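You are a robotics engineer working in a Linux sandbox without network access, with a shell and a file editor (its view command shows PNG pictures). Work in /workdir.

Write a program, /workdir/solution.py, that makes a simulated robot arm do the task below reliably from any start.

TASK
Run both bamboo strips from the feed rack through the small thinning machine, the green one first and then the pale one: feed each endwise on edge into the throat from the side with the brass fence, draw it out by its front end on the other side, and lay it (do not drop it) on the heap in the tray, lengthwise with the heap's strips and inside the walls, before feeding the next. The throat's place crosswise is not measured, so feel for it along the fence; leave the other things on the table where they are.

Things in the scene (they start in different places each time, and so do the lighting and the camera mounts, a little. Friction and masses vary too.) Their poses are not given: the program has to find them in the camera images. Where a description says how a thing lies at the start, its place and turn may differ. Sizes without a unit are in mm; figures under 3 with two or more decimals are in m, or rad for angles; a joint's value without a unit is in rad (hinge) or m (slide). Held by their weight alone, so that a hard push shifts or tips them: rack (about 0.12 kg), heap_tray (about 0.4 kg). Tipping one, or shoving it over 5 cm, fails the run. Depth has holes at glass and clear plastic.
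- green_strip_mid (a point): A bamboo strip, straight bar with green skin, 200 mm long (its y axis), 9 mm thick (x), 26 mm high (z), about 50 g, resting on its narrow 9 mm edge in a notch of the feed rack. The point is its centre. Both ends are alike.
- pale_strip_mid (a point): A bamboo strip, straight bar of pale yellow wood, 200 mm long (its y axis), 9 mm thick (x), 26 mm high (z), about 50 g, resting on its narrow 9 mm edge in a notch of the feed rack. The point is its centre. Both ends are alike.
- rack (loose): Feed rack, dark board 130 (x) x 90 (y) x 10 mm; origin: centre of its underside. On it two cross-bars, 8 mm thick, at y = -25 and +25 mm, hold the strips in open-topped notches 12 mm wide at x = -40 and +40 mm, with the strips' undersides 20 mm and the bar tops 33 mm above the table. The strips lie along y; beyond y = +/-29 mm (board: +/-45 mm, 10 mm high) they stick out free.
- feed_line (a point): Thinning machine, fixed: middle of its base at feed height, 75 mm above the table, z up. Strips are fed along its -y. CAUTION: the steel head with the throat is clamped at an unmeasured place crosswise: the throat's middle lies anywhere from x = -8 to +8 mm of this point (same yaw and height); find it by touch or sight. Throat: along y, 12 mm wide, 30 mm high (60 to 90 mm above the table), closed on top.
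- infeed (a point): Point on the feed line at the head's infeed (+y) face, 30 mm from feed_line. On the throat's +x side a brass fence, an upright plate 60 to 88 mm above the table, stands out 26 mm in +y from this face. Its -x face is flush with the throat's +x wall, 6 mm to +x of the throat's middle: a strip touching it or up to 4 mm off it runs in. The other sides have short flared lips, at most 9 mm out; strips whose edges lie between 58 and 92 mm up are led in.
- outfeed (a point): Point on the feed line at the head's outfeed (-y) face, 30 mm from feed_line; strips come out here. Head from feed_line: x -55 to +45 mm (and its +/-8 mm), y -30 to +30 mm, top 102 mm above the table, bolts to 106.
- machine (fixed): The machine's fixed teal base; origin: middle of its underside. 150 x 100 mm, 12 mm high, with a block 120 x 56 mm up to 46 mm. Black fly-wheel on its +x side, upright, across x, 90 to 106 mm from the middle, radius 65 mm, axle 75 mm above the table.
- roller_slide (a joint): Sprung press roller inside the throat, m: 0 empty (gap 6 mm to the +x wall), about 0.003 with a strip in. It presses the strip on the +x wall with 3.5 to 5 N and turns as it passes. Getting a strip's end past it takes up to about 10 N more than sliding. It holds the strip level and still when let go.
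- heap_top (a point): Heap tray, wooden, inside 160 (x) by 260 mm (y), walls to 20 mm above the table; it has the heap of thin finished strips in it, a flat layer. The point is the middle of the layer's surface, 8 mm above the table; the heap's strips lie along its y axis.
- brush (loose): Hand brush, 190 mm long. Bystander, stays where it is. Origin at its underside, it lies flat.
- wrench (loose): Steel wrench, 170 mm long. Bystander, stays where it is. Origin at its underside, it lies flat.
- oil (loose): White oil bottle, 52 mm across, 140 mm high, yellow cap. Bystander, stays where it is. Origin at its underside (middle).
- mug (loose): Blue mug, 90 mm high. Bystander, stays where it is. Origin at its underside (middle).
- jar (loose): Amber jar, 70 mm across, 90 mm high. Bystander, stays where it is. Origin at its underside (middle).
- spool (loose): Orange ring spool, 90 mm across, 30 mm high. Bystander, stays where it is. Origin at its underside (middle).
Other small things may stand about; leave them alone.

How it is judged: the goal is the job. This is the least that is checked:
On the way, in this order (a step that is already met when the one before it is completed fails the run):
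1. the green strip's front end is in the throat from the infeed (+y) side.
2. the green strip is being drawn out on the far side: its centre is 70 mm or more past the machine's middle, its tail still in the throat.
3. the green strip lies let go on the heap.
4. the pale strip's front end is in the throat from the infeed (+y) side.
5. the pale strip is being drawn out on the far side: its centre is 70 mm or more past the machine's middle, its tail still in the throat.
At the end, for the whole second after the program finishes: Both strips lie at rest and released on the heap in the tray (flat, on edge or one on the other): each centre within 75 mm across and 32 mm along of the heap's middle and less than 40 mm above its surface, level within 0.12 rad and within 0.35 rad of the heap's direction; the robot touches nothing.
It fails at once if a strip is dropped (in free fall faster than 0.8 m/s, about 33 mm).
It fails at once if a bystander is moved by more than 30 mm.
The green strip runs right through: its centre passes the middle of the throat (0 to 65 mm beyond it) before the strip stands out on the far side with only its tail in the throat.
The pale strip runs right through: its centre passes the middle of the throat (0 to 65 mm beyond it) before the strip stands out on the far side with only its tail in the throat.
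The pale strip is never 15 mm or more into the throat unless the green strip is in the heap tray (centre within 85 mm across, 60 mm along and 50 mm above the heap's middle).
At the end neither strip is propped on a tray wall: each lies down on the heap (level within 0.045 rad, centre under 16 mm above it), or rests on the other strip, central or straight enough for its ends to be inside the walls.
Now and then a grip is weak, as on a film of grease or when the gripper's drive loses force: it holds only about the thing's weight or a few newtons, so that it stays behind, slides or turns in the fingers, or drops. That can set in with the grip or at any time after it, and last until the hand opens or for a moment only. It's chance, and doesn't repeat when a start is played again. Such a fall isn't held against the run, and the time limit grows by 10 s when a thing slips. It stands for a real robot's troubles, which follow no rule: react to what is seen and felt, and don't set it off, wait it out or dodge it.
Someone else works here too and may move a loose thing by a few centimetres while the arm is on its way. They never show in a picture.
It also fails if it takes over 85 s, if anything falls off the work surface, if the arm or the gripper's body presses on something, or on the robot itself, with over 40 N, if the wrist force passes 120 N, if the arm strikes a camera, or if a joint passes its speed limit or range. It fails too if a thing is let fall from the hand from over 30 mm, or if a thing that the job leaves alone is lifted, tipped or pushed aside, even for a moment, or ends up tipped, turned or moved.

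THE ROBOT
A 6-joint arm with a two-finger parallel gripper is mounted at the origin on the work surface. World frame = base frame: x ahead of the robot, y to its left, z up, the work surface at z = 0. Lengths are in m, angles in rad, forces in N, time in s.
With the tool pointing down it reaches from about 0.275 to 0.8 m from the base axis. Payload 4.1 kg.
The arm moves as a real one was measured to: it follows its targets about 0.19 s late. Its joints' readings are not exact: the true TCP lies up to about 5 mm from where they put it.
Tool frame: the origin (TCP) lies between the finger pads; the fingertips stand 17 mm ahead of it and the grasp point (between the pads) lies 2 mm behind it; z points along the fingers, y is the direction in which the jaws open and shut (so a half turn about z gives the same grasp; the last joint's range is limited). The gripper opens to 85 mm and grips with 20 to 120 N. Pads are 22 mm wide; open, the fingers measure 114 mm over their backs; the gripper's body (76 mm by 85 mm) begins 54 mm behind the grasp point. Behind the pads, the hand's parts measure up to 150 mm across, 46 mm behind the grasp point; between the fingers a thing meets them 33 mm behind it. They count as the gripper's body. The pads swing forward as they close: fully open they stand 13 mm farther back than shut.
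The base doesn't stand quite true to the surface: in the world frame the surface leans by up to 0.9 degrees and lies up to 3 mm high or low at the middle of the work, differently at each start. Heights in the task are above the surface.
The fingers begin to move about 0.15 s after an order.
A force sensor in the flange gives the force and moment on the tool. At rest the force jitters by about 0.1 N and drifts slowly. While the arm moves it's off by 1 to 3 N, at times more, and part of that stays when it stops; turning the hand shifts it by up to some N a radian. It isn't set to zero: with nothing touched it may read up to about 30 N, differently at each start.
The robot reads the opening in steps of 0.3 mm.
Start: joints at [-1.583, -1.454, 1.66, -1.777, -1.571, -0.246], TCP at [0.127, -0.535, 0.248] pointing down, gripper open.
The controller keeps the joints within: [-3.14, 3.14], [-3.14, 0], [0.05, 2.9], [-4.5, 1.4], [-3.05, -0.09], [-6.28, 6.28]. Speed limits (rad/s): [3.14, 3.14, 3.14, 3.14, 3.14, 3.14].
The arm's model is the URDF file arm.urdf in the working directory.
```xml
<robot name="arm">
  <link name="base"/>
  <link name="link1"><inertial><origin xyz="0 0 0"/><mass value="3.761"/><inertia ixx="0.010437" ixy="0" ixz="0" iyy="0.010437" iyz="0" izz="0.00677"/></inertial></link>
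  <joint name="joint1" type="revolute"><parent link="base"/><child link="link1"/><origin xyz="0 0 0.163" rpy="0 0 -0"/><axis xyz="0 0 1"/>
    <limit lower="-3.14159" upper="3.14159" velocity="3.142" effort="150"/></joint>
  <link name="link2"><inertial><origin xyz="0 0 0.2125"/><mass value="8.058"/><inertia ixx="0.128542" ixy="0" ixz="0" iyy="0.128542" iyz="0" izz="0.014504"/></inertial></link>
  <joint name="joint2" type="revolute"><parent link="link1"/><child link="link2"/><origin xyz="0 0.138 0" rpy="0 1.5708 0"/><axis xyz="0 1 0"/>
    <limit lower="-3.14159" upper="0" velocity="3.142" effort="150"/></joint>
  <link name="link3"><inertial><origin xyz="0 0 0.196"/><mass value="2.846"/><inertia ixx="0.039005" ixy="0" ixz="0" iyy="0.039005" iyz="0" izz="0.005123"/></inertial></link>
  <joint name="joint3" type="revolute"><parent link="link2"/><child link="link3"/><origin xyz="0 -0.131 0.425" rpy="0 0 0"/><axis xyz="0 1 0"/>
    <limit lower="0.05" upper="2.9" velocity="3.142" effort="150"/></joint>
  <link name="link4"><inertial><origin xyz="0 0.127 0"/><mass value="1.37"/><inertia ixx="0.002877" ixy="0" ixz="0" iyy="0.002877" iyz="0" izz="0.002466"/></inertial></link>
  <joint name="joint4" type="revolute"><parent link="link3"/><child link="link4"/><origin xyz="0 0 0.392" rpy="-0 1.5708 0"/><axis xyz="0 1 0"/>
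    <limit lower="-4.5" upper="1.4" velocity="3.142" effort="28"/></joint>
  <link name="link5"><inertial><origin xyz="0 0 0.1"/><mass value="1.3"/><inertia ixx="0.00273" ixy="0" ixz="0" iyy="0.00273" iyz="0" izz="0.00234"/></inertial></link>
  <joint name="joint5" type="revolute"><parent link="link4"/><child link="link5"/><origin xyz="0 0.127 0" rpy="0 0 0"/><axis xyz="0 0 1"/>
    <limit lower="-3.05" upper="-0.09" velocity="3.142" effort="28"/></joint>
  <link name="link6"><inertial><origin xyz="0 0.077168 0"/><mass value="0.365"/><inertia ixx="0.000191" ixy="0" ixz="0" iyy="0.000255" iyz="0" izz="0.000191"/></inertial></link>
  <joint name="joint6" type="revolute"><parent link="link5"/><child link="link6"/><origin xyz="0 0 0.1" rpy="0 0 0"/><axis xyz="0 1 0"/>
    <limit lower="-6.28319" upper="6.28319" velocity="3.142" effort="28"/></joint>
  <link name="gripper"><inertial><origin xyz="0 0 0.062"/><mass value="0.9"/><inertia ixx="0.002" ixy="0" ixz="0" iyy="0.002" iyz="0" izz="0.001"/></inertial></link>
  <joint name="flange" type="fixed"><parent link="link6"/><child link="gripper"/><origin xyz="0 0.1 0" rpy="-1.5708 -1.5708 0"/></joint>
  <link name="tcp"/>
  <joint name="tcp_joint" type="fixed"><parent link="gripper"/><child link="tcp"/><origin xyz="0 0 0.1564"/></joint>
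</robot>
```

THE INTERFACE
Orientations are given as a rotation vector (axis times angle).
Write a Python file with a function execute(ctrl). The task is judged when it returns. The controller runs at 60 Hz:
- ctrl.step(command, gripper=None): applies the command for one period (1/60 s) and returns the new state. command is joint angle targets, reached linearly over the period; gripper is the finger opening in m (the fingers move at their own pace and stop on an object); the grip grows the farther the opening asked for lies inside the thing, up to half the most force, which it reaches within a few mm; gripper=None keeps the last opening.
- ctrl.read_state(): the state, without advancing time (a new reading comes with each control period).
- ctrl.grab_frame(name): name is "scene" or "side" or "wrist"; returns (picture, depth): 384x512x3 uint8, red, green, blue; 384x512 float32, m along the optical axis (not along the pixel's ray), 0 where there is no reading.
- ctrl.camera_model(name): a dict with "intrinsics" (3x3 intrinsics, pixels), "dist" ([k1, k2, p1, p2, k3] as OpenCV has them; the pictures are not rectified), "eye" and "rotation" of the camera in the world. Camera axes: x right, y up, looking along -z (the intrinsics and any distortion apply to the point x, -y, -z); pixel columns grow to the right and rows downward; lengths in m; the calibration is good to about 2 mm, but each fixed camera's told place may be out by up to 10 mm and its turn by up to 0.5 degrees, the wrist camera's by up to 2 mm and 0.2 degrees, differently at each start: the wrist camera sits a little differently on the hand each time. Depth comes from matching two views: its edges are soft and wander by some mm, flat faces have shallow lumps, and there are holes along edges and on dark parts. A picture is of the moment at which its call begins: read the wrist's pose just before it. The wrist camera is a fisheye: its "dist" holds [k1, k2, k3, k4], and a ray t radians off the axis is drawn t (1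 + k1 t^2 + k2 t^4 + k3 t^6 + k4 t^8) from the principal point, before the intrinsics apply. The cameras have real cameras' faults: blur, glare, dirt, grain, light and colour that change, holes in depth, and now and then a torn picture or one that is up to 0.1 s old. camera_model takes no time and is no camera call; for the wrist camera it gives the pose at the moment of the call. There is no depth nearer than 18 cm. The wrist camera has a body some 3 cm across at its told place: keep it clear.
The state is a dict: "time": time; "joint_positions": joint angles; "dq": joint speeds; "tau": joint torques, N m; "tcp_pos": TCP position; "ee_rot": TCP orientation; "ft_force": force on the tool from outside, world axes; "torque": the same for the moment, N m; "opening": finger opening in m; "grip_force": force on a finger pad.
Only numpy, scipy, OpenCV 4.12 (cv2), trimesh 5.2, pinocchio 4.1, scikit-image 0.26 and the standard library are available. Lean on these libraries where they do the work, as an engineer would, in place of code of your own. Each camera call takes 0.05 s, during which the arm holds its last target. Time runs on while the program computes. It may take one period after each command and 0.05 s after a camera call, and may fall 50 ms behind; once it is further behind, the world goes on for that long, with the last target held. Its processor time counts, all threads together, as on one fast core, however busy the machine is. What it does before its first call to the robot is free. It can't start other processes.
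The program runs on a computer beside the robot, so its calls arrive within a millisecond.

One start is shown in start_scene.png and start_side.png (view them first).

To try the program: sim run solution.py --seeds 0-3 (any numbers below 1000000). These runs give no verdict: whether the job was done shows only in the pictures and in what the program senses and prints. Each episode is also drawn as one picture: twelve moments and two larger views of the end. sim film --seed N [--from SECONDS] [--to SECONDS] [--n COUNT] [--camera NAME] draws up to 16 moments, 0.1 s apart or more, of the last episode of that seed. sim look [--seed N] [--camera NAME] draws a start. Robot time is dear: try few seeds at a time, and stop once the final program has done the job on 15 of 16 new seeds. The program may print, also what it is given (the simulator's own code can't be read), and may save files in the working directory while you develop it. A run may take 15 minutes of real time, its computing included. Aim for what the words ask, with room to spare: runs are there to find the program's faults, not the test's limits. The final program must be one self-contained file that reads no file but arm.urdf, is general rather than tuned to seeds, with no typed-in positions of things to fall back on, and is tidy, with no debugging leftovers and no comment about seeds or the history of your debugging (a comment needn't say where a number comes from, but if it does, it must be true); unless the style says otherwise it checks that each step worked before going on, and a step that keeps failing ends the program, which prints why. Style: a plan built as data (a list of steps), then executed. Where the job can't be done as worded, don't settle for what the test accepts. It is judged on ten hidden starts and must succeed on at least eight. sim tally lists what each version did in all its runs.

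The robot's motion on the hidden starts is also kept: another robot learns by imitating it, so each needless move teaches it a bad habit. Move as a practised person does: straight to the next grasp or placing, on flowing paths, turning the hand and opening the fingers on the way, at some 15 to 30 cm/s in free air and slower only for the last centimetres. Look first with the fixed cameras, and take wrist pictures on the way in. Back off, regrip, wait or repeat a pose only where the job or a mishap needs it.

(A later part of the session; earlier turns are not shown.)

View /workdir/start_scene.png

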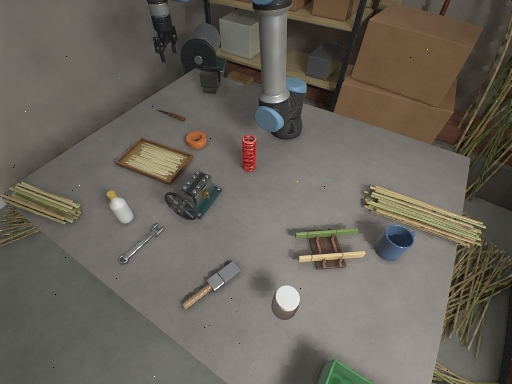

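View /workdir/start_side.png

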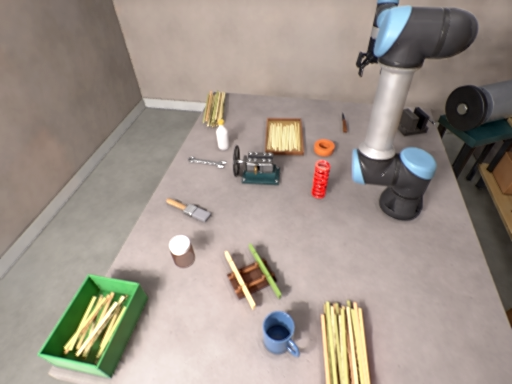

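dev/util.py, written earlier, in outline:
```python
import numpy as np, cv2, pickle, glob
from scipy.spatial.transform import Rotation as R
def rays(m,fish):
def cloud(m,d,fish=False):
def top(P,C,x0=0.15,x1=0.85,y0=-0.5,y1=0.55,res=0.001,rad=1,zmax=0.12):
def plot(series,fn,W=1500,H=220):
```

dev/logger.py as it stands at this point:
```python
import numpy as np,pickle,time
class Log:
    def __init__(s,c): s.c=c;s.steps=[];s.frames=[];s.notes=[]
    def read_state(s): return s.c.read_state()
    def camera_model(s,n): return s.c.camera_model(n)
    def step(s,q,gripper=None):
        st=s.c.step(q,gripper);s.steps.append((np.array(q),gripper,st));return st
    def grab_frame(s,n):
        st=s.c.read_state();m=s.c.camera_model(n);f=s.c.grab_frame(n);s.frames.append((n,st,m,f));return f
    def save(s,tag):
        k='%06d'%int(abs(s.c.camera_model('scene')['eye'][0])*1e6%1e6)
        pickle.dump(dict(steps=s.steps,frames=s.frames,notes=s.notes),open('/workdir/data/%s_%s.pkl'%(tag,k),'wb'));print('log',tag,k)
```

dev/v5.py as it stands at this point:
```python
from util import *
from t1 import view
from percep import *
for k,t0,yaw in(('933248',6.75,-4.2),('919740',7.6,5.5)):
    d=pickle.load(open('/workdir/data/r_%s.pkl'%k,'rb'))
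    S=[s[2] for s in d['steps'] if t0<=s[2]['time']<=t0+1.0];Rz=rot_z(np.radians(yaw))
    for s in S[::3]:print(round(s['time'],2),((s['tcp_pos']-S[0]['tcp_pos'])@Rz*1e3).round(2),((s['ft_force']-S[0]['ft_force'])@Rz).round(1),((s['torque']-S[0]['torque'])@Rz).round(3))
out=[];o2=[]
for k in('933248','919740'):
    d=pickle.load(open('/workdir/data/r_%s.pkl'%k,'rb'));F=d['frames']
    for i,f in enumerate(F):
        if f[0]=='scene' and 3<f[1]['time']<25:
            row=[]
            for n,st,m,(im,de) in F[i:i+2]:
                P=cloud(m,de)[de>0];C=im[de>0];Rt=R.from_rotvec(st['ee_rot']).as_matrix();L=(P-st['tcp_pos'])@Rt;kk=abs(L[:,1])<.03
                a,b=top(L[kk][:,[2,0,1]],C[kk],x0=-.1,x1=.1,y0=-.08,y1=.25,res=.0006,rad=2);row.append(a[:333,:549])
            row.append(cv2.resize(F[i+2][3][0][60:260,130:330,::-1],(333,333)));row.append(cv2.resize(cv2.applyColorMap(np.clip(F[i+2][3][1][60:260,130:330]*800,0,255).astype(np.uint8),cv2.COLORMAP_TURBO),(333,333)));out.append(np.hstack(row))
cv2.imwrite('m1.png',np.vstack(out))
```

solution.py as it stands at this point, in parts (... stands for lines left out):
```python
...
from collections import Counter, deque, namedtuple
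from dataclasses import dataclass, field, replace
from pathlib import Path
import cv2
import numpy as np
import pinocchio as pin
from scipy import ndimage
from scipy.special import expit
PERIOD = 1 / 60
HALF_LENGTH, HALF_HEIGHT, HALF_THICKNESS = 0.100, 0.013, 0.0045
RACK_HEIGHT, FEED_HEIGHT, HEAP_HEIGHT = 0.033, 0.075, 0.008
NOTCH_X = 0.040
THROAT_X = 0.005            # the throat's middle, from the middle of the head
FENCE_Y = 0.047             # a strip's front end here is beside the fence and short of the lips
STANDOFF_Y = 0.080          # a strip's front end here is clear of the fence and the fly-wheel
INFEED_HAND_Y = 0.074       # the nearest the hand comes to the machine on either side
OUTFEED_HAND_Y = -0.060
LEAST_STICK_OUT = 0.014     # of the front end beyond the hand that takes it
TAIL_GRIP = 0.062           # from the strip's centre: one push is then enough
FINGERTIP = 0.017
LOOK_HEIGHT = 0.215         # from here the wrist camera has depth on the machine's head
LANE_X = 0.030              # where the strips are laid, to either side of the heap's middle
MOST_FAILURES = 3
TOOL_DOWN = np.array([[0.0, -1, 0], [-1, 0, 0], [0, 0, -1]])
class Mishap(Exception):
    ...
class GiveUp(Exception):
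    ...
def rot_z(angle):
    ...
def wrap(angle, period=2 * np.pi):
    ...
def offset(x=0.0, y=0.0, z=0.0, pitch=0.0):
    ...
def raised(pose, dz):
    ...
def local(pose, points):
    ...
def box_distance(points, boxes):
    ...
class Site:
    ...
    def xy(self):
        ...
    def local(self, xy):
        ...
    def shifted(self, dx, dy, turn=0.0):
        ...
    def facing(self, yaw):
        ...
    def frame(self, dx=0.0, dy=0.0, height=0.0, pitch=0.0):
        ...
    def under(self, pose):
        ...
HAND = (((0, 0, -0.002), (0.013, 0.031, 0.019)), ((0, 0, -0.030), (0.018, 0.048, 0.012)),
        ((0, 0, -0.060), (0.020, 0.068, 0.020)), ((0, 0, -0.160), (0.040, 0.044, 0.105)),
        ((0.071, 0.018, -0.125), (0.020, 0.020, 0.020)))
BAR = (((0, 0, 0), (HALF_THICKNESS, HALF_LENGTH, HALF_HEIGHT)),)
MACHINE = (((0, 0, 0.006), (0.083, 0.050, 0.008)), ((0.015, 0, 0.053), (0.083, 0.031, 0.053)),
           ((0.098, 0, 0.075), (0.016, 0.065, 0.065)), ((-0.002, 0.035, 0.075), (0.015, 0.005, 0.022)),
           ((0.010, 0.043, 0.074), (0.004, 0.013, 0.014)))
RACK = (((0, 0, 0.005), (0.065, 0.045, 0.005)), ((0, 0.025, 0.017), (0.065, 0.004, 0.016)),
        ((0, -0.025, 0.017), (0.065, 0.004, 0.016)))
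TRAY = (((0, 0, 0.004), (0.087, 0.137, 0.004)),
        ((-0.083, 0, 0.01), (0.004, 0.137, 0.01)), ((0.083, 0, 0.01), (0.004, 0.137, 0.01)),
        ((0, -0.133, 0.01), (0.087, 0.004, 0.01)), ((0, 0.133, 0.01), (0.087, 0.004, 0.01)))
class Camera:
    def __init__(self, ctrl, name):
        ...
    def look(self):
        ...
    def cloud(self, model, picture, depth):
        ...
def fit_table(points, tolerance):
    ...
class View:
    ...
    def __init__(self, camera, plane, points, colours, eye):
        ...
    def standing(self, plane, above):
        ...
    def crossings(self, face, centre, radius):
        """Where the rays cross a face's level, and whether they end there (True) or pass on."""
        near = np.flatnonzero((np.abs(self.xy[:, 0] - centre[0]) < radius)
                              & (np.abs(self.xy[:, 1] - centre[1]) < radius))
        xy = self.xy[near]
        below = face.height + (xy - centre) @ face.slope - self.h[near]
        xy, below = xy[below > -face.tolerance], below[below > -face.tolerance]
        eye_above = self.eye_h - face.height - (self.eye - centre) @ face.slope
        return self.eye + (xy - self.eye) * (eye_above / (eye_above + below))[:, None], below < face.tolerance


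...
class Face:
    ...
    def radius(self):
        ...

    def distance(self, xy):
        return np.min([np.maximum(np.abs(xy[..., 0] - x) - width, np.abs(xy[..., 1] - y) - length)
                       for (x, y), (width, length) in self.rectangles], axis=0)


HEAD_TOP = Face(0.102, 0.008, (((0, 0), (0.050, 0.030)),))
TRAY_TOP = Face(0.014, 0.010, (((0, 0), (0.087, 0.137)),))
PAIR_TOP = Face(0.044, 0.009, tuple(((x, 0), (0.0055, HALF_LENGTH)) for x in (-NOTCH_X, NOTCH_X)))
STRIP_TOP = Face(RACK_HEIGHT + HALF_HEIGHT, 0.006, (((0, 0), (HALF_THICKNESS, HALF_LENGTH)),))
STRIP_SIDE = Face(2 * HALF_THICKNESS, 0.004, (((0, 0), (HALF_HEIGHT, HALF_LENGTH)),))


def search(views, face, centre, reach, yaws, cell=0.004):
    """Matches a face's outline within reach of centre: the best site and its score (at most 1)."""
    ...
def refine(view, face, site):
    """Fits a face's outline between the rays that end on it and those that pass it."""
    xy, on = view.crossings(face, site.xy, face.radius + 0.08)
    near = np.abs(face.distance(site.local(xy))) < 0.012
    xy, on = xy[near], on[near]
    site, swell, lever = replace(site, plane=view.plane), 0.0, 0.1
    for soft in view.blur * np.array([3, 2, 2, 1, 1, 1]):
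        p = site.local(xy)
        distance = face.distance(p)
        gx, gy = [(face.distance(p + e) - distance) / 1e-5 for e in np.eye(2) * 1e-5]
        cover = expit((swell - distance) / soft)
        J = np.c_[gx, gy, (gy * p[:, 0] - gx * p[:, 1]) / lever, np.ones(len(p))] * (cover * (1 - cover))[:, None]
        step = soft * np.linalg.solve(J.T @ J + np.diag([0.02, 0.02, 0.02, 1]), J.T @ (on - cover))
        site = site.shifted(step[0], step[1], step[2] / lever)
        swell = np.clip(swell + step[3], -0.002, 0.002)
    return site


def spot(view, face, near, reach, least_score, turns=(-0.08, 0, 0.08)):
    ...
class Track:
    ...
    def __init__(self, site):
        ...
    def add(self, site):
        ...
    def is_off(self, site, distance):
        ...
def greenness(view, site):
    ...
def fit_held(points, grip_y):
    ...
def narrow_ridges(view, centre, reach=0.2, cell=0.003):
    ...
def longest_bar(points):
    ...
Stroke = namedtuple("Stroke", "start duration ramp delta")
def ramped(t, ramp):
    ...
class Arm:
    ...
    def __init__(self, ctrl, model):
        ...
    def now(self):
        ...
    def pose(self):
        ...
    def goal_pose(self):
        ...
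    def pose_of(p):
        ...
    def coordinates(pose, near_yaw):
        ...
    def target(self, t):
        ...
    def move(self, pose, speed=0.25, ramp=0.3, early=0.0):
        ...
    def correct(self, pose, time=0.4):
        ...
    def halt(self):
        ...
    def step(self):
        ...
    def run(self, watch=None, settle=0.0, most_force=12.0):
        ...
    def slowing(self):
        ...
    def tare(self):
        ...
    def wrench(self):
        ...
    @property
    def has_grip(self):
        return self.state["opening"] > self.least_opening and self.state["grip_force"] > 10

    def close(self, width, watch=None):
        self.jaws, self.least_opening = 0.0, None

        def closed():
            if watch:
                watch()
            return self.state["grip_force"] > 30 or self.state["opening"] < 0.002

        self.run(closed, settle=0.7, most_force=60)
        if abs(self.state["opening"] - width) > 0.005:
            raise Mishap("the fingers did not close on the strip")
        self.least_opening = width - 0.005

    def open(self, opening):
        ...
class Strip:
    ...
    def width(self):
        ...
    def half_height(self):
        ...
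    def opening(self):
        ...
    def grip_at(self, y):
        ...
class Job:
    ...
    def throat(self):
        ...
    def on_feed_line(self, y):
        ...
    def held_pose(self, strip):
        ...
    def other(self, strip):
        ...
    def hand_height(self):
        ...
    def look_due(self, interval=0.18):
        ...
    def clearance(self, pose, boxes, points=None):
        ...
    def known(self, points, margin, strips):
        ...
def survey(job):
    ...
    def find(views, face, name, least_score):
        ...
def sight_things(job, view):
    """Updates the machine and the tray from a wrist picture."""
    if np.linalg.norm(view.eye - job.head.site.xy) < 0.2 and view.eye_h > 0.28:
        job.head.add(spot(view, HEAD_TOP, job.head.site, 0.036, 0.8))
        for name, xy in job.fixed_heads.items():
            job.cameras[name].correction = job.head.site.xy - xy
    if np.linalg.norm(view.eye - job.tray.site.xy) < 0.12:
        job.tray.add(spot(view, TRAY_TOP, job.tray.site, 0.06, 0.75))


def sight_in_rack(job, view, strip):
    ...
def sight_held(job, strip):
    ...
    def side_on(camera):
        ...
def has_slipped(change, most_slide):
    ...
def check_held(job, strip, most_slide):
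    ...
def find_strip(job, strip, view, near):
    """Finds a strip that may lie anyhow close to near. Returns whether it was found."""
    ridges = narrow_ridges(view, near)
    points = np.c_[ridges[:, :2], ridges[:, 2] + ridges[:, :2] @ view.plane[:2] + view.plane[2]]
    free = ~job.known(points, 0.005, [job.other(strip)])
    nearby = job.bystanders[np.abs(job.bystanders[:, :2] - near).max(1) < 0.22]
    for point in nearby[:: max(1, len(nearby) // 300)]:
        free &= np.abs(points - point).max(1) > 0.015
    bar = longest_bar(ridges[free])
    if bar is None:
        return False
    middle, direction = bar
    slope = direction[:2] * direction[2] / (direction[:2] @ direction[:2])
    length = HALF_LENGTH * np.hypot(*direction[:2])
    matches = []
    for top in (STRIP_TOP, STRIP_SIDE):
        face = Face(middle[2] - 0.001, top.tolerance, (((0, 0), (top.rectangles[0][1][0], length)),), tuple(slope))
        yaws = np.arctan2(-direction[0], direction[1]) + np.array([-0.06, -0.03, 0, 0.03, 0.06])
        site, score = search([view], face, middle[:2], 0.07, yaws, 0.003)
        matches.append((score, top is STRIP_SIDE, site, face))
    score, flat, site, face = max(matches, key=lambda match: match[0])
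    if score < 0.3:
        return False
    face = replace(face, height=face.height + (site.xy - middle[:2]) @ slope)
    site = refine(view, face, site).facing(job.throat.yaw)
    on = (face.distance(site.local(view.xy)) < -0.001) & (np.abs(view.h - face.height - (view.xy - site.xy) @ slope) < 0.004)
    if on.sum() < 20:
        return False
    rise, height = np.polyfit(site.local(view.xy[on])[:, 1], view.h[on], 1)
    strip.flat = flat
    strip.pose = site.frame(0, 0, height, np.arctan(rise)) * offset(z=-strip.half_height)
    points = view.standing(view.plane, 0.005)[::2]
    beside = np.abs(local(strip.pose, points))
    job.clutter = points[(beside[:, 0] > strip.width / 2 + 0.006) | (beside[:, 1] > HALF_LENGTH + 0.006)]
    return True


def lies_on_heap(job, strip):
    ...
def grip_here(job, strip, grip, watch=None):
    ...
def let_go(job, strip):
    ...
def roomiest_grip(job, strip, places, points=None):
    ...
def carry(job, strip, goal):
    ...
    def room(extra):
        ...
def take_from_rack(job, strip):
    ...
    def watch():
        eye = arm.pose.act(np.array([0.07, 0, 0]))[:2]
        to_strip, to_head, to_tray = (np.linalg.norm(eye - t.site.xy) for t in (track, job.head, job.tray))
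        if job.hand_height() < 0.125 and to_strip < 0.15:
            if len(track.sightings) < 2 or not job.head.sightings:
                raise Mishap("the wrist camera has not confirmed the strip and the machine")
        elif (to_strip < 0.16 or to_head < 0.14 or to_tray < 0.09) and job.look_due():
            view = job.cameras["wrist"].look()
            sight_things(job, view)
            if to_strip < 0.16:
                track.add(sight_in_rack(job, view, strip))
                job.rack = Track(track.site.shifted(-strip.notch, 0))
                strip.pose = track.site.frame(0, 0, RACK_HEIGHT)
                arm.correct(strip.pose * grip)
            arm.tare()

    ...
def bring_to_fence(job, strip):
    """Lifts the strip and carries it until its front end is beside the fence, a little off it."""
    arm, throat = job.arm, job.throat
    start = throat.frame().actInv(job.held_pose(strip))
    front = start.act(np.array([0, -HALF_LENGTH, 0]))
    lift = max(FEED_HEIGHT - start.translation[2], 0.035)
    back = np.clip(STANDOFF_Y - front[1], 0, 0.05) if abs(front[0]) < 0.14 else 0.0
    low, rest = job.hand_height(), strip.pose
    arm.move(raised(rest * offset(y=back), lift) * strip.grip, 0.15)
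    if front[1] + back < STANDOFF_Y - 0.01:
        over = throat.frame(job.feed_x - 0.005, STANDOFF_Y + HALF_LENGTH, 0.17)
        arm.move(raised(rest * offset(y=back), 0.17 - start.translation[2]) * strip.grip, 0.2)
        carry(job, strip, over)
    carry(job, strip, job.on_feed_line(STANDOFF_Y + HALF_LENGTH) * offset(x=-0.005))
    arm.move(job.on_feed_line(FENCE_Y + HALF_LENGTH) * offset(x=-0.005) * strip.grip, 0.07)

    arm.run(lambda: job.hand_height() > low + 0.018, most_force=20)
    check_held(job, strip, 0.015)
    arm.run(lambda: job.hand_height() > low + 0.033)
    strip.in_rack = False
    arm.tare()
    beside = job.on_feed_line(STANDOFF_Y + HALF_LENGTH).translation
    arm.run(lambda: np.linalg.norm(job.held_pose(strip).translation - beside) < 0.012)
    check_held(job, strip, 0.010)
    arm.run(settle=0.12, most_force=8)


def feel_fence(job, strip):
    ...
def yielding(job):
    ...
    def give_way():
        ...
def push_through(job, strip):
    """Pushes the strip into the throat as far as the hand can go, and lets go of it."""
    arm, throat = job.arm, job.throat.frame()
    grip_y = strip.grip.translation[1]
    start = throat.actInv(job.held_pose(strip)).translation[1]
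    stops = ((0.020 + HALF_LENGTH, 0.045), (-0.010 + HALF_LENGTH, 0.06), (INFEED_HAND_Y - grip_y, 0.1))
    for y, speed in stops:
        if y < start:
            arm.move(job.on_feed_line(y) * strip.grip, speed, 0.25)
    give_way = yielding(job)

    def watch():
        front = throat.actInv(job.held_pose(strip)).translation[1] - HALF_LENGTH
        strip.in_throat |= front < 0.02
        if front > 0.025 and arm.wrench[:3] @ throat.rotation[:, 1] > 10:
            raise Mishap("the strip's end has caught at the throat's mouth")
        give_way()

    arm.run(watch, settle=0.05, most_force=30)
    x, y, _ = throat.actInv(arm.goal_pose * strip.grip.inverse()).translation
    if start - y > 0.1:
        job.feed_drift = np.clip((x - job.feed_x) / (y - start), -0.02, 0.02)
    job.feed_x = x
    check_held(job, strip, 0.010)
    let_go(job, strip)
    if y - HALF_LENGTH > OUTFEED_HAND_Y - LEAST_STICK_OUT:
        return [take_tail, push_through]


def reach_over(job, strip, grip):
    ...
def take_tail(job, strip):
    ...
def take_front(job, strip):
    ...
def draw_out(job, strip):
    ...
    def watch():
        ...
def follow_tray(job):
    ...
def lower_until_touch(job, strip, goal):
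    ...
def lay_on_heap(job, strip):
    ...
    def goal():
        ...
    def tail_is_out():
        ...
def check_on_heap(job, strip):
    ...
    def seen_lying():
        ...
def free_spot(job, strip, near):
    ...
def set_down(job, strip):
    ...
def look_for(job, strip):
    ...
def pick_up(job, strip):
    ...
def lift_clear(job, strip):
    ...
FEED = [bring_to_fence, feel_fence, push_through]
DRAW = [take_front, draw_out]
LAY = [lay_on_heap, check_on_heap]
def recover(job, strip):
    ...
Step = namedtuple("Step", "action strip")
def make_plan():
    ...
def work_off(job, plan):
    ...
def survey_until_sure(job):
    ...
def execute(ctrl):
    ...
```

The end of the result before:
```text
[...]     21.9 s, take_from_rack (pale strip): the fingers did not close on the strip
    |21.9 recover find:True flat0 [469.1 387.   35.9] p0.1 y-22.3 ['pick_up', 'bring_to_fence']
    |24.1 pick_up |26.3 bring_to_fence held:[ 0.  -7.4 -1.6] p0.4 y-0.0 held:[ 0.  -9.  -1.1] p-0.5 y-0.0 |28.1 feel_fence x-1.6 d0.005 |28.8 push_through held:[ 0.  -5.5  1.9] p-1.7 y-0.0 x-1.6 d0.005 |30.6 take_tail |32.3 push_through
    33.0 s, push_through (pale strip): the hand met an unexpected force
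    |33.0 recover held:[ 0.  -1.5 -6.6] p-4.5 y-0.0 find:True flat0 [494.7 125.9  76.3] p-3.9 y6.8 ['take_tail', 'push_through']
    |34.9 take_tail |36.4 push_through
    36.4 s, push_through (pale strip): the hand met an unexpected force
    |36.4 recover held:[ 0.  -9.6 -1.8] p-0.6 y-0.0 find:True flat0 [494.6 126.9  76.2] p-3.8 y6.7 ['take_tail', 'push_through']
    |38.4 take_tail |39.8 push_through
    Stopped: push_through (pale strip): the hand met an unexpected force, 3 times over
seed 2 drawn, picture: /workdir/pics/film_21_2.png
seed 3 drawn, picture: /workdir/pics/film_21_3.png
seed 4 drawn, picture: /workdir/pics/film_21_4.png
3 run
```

```bash
cd /workdir; python - <<'E'
s=open('solution.py').read()
def rep(a,b,n=1):
    global s
    assert s.count(a)>=1,a
    s=s.replace(a,b)
rep('''        """Where the rays cross a face's level, and whether they end there (True) or pass on."""''',
'''        """Where the rays cross a face's layer, and whether they end in it (True) or pass on."""''')
rep('''        return self.eye + (xy - self.eye) * (eye_above / (eye_above + below))[:, None], below < face.tolerance''',
'''        share = (eye_above + face.tolerance / 2) / (eye_above + below)
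        return self.eye + (xy - self.eye) * share[:, None], below < face.tolerance''')
rep("TRAY_TOP = Face(0.014, 0.010,","TRAY_TOP = Face(0.020, 0.016,")
rep("PAIR_TOP = Face(0.044, 0.009,","PAIR_TOP = Face(0.046, 0.011,")
rep("swell + step[3], -0.002, 0.002","swell + step[3], -0.002, 0.005")
rep('''        def closed():
            if watch:
                watch()
            return self.state["grip_force"] > 30 or self.state["opening"] < 0.002
''','''        openings = deque(maxlen=4)

        def closed():
            if watch:
                watch()
            openings.append(self.state["opening"])
            still = len(openings) == 4 and np.ptp(openings) < 0.0004
            return still and (self.state["grip_force"] > 30 or self.state["opening"] < 0.002)
''')
rep("self.jaws, self.least_opening = 0.0, None\n\n","self.jaws, self.least_opening = 0.0, None\n")
rep('''    if np.linalg.norm(view.eye - job.tray.site.xy) < 0.12:
        job.tray.add(spot(view, TRAY_TOP, job.tray.site, 0.06, 0.75))''','''        if not job.tray.sightings:
            job.tray.site = replace(job.tray.site, plane=job.head.site.plane)
    if np.linalg.norm(view.eye - job.tray.site.xy) < 0.2:
        job.tray.add(spot(view, TRAY_TOP, job.tray.site, 0.06, 0.7))''')
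rep("to_head < 0.14 or to_tray < 0.09","to_head < 0.14 or to_tray < 0.13")
rep("check_held(job, strip, 0.010)","check_held(job, strip, 0.016)")
rep("check_held(job, strip, 0.015)","check_held(job, strip, 0.020)")
rep("site.frame(0, 0, height, np.arctan(rise))","site.frame(0, 0, height - 0.002, np.arctan(rise))")
open('solution.py','w').write(s)
E
cat > dev/logger.py <<'E'
import numpy as np,pickle,time,cv2
class Log:
    def __init__(s,c): s.c=c;s.steps=[];s.frames=[];s.notes=[];s.hook=None
    def read_state(s): return s.c.read_state()
    def camera_model(s,n): return s.c.camera_model(n)
    def step(s,q,gripper=None):
        if s.hook:gripper=s.hook(gripper)
        st=s.c.step(q,gripper);s.steps.append((np.array(q),gripper,st));return st
    def grab_frame(s,n):
        st=s.c.read_state();m=s.c.camera_model(n);f=s.c.grab_frame(n);s.frames.append((n,st,m,f));return f
    def save(s,tag):
        k='%06d'%int(abs(s.c.camera_model('scene')['eye'][0])*1e6%1e6)
        fr=[(n,st,m,(cv2.imencode('.jpg',f[0])[1],np.clip(f[1]*20000,0,65535).astype(np.uint16))) for n,st,m,f in s.frames[:110]]
        pickle.dump(dict(steps=s.steps,frames=fr),open('/workdir/data/%s_%s.pkl'%(tag,k),'wb'));print('log',tag,k)
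def load(k):
    d=pickle.load(open('/workdir/data/r_%s.pkl'%k,'rb'))
    d['frames']=[(n,st,m,(cv2.imdecode(f[0],1),(f[1]/20000).astype(np.float32))) for n,st,m,f in d['frames']];return d
E
rm data/r_*; sim run dev/run.py --seeds 5-8
```

```text
seed 5: ran (12.06 s, 0.06 s of it while the program computed)
  peaks (forces smoothed over 0.04 s; joint_speed as a share of its limit): {'wrist_N': 10.67, 'joint_speed': 0.21}
  printed:
    survey head(630.8 4.3 0.2) rack(475.1 375.4 9.3) tray(529.3 -279.0 4.3) green-0.04 |0.1 take_from_rack - - (438.2 370.6 10.0) (438.6 368.8 9.6) (437.9 369.3 9.3) (436.5 380.6 9.4) head(630.6 3.0 -1.2) n4 tray(530.7 -280.0 4.5) n5 s62
    |6.2 bring_to_fence held:[  0.  119.5   6.6] p2.9 y-0.0 held:[  0.  125.1  -0.4] p0.8 y-0.0
    6.7 s, bring_to_fence (green strip): the strip has slipped in the fingers
    |6.8 recover held:[  0.  107.5   0.9] p0.8 y-0.0 find:True flat1 [439.6 306.5  31.1] p15.1 y7.3
    Stopped: the green strip lies flat
    log r 927982
seed 6: ran (12.52 s, 0.1 s of it while the program computed)
  peaks (forces smoothed over 0.04 s; joint_speed as a share of its limit): {'wrist_N': 8.84, 'joint_speed': 0.26}
  printed:
    survey head(577.4 43.9 -4.9) rack(421.4 236.0 -4.6) tray(507.8 -263.1 7.1) green-0.04 |0.2 take_from_rack - (380.0 240.6 -5.6) (380.7 242.7 -5.5) (380.7 243.2 -5.9) (381.1 243.9 -5.3) (381.6 250.7 -5.4) head(574.5 41.0 -5.8) n3 tray(507.4 -266.8 6.3) n4 s62
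    |5.7 bring_to_fence held:[  0.  166.   -5.6] p-0.6 y-0.0 held:[  0.  164.1  -1. ] p0.4 y-0.0
    6.2 s, bring_to_fence (green strip): the strip has slipped in the fingers
    |6.2 recover held:[  0.  162.1  -0.4] p0.7 y-0.0 find:True flat1 [363.8 144.9  29.3] p11.7 y-5.2
    Stopped: the green strip lies flat
    log r 930449
seed 7: ran (16.92 s)
  peaks (forces smoothed over 0.04 s; joint_speed as a share of its limit): {'wrist_N': 4.22, 'joint_speed': 0.21}
  printed:
    survey head(578.3 42.2 6.4) rack(591.8 298.9 8.0) tray(505.9 -355.0 -11.2) green+0.04 |0.1 take_from_rack - (641.7 301.5 9.0) (642.2 301.7 9.6) (641.8 303.2 9.4) (642.3 301.9 9.0) head(589.4 35.7 7.4) n5 tray(521.6 -365.8 -10.2) n4 s62
    |6.0 bring_to_fence held:[ 0.  -9.7 -0.2] p0.7 y-0.0 held:[ 0.  -3.  -1.8] p0.5 y-0.0 |7.7 feel_fence x-1.3 d0.000 |8.3 push_through held:[  0.  164.2 -34.6] p-7.2 y-0.0 held:[  0.  164.7 -30.7] p-7.2 y-0.0
    10.6 s, push_through (green strip): the strip has slipped in the fingers
    |10.6 recover held:[  0.  165.3 -32.8] p-7.4 y-0.0 find:False flat0 [568.7 213.5  48.8] p-6.8 y7.3 find:False flat0 [568.7 213.5  48.8] p-6.8 y7.3 find:False flat0 [568.7 213.5  48.8] p-6.8 y7.3
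    Stopped: the green strip cannot be found
    log r 907441
seed 8: ran (34.13 s, 0.16 s of it while the program computed)
  peaks (forces smoothed over 0.04 s; joint_speed as a share of its limit): {'wrist_N': 10.68, 'joint_speed': 0.28}; upsets: ['heap_tray was moved 16 mm at 13.3 s']
  printed:
    survey head(451.0 0.2 -4.8) rack(498.9 238.5 -10.6) tray(477.2 -394.4 -10.7) green-0.04 |0.1 take_from_rack - (452.9 248.8 -9.8) (453.2 248.6 -10.4) (452.8 246.3 -9.9) (452.9 247.8 -9.9) head(443.2 -2.6 -3.1) n4 tray(477.2 -394.4 -10.7) n0 s62
    |5.4 bring_to_fence held:[ 0.  -9.2 -3. ] p0.7 y-0.0 held:[ 0.  -8.8 -3.2] p0.8 y-0.0 |6.9 feel_fence x-2.2 d0.000 |7.5 push_through held:[  0.  -11.2  -2.8] p0.6 y-0.0 x-3.1 d0.006 |9.9 take_front |11.8 draw_out |12.9 lay_on_heap held:[ 0.  -7.9 -3.5] p0.5 y-0.0  touch:True 1.0 |15.5 check_on_heap [33.9 -5.5 20.7] p-0.4 y-0.6
    |16.4 take_from_rack - (532.5 234.6 -9.7) (533.2 236.4 -10.8) (532.7 234.1 -10.1) (532.7 233.7 -10.3) head(442.5 -2.5 -2.9) n5 tray(482.5 -385.5 -11.0) n5 s62
    |20.6 bring_to_fence held:[ 0.  -7.8 -3.2] p0.9 y-0.0 held:[ 0.  -8.3 -2.7] p1.1 y-0.0 |22.2 feel_fence x-1.2 d0.006 |23.1 push_through held:[ 0.  -7.4 -3.2] p0.1 y-0.0 x-2.1 d0.007 |25.5 take_front |27.5 draw_out |28.6 lay_on_heap held:[  0.  -10.1  -3.6] p1.3 y-0.0  touch:True 0.8 |31.2 check_on_heap [-26.4  -6.7  20.7] p-0.0 y-0.1
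    Both strips are thinned and lie on the heap.
    log r 959002
seed 5 drawn, picture: /workdir/pics/film_25_5.png
seed 6 drawn, picture: /workdir/pics/film_25_6.png
seed 7 drawn, picture: /workdir/pics/film_25_7.png
seed 8 drawn, picture: /workdir/pics/film_25_8.png
4 run
```

View /workdir/pics/film_25_6.png

```bash
cd /workdir/dev; cat > v6.py <<'E'
from util import *
from logger import load
import sys
out=[]
for k in sys.argv[1:]:
    d=load(k)
    for n,st,m,(im,de) in d['frames'][2:]:
        if n!='wrist' and st['grip_force']>10:
            P=cloud(m,de)[de>0];C=im[de>0];Rt=R.from_rotvec(st['ee_rot']).as_matrix();L=(P-st['tcp_pos'])@Rt;kk=abs(L[:,1])<.016
            a,b=top(L[kk][:,[2,0,1]],C[kk],x0=-.06,x1=.1,y0=-.22,y1=.22,res=.001,rad=1);a=a[:160,:440].copy()
            cv2.putText(a,'%s %s %.1f'%(k,n,st['time']),(3,12),0,.45,(0,255,255))
            for x in(220-38,220+162):cv2.line(a,(x,40),(x,50),(0,0,255))
            out.append(a)
out+=[out[0]*0]*(-len(out)%4)
cv2.imwrite('m1.png',np.vstack([np.hstack(out[i:i+4]) for i in range(0,len(out),4)]))
E
python v6.py 927982 930449 907441 959002
```

View /workdir/dev/m1.png

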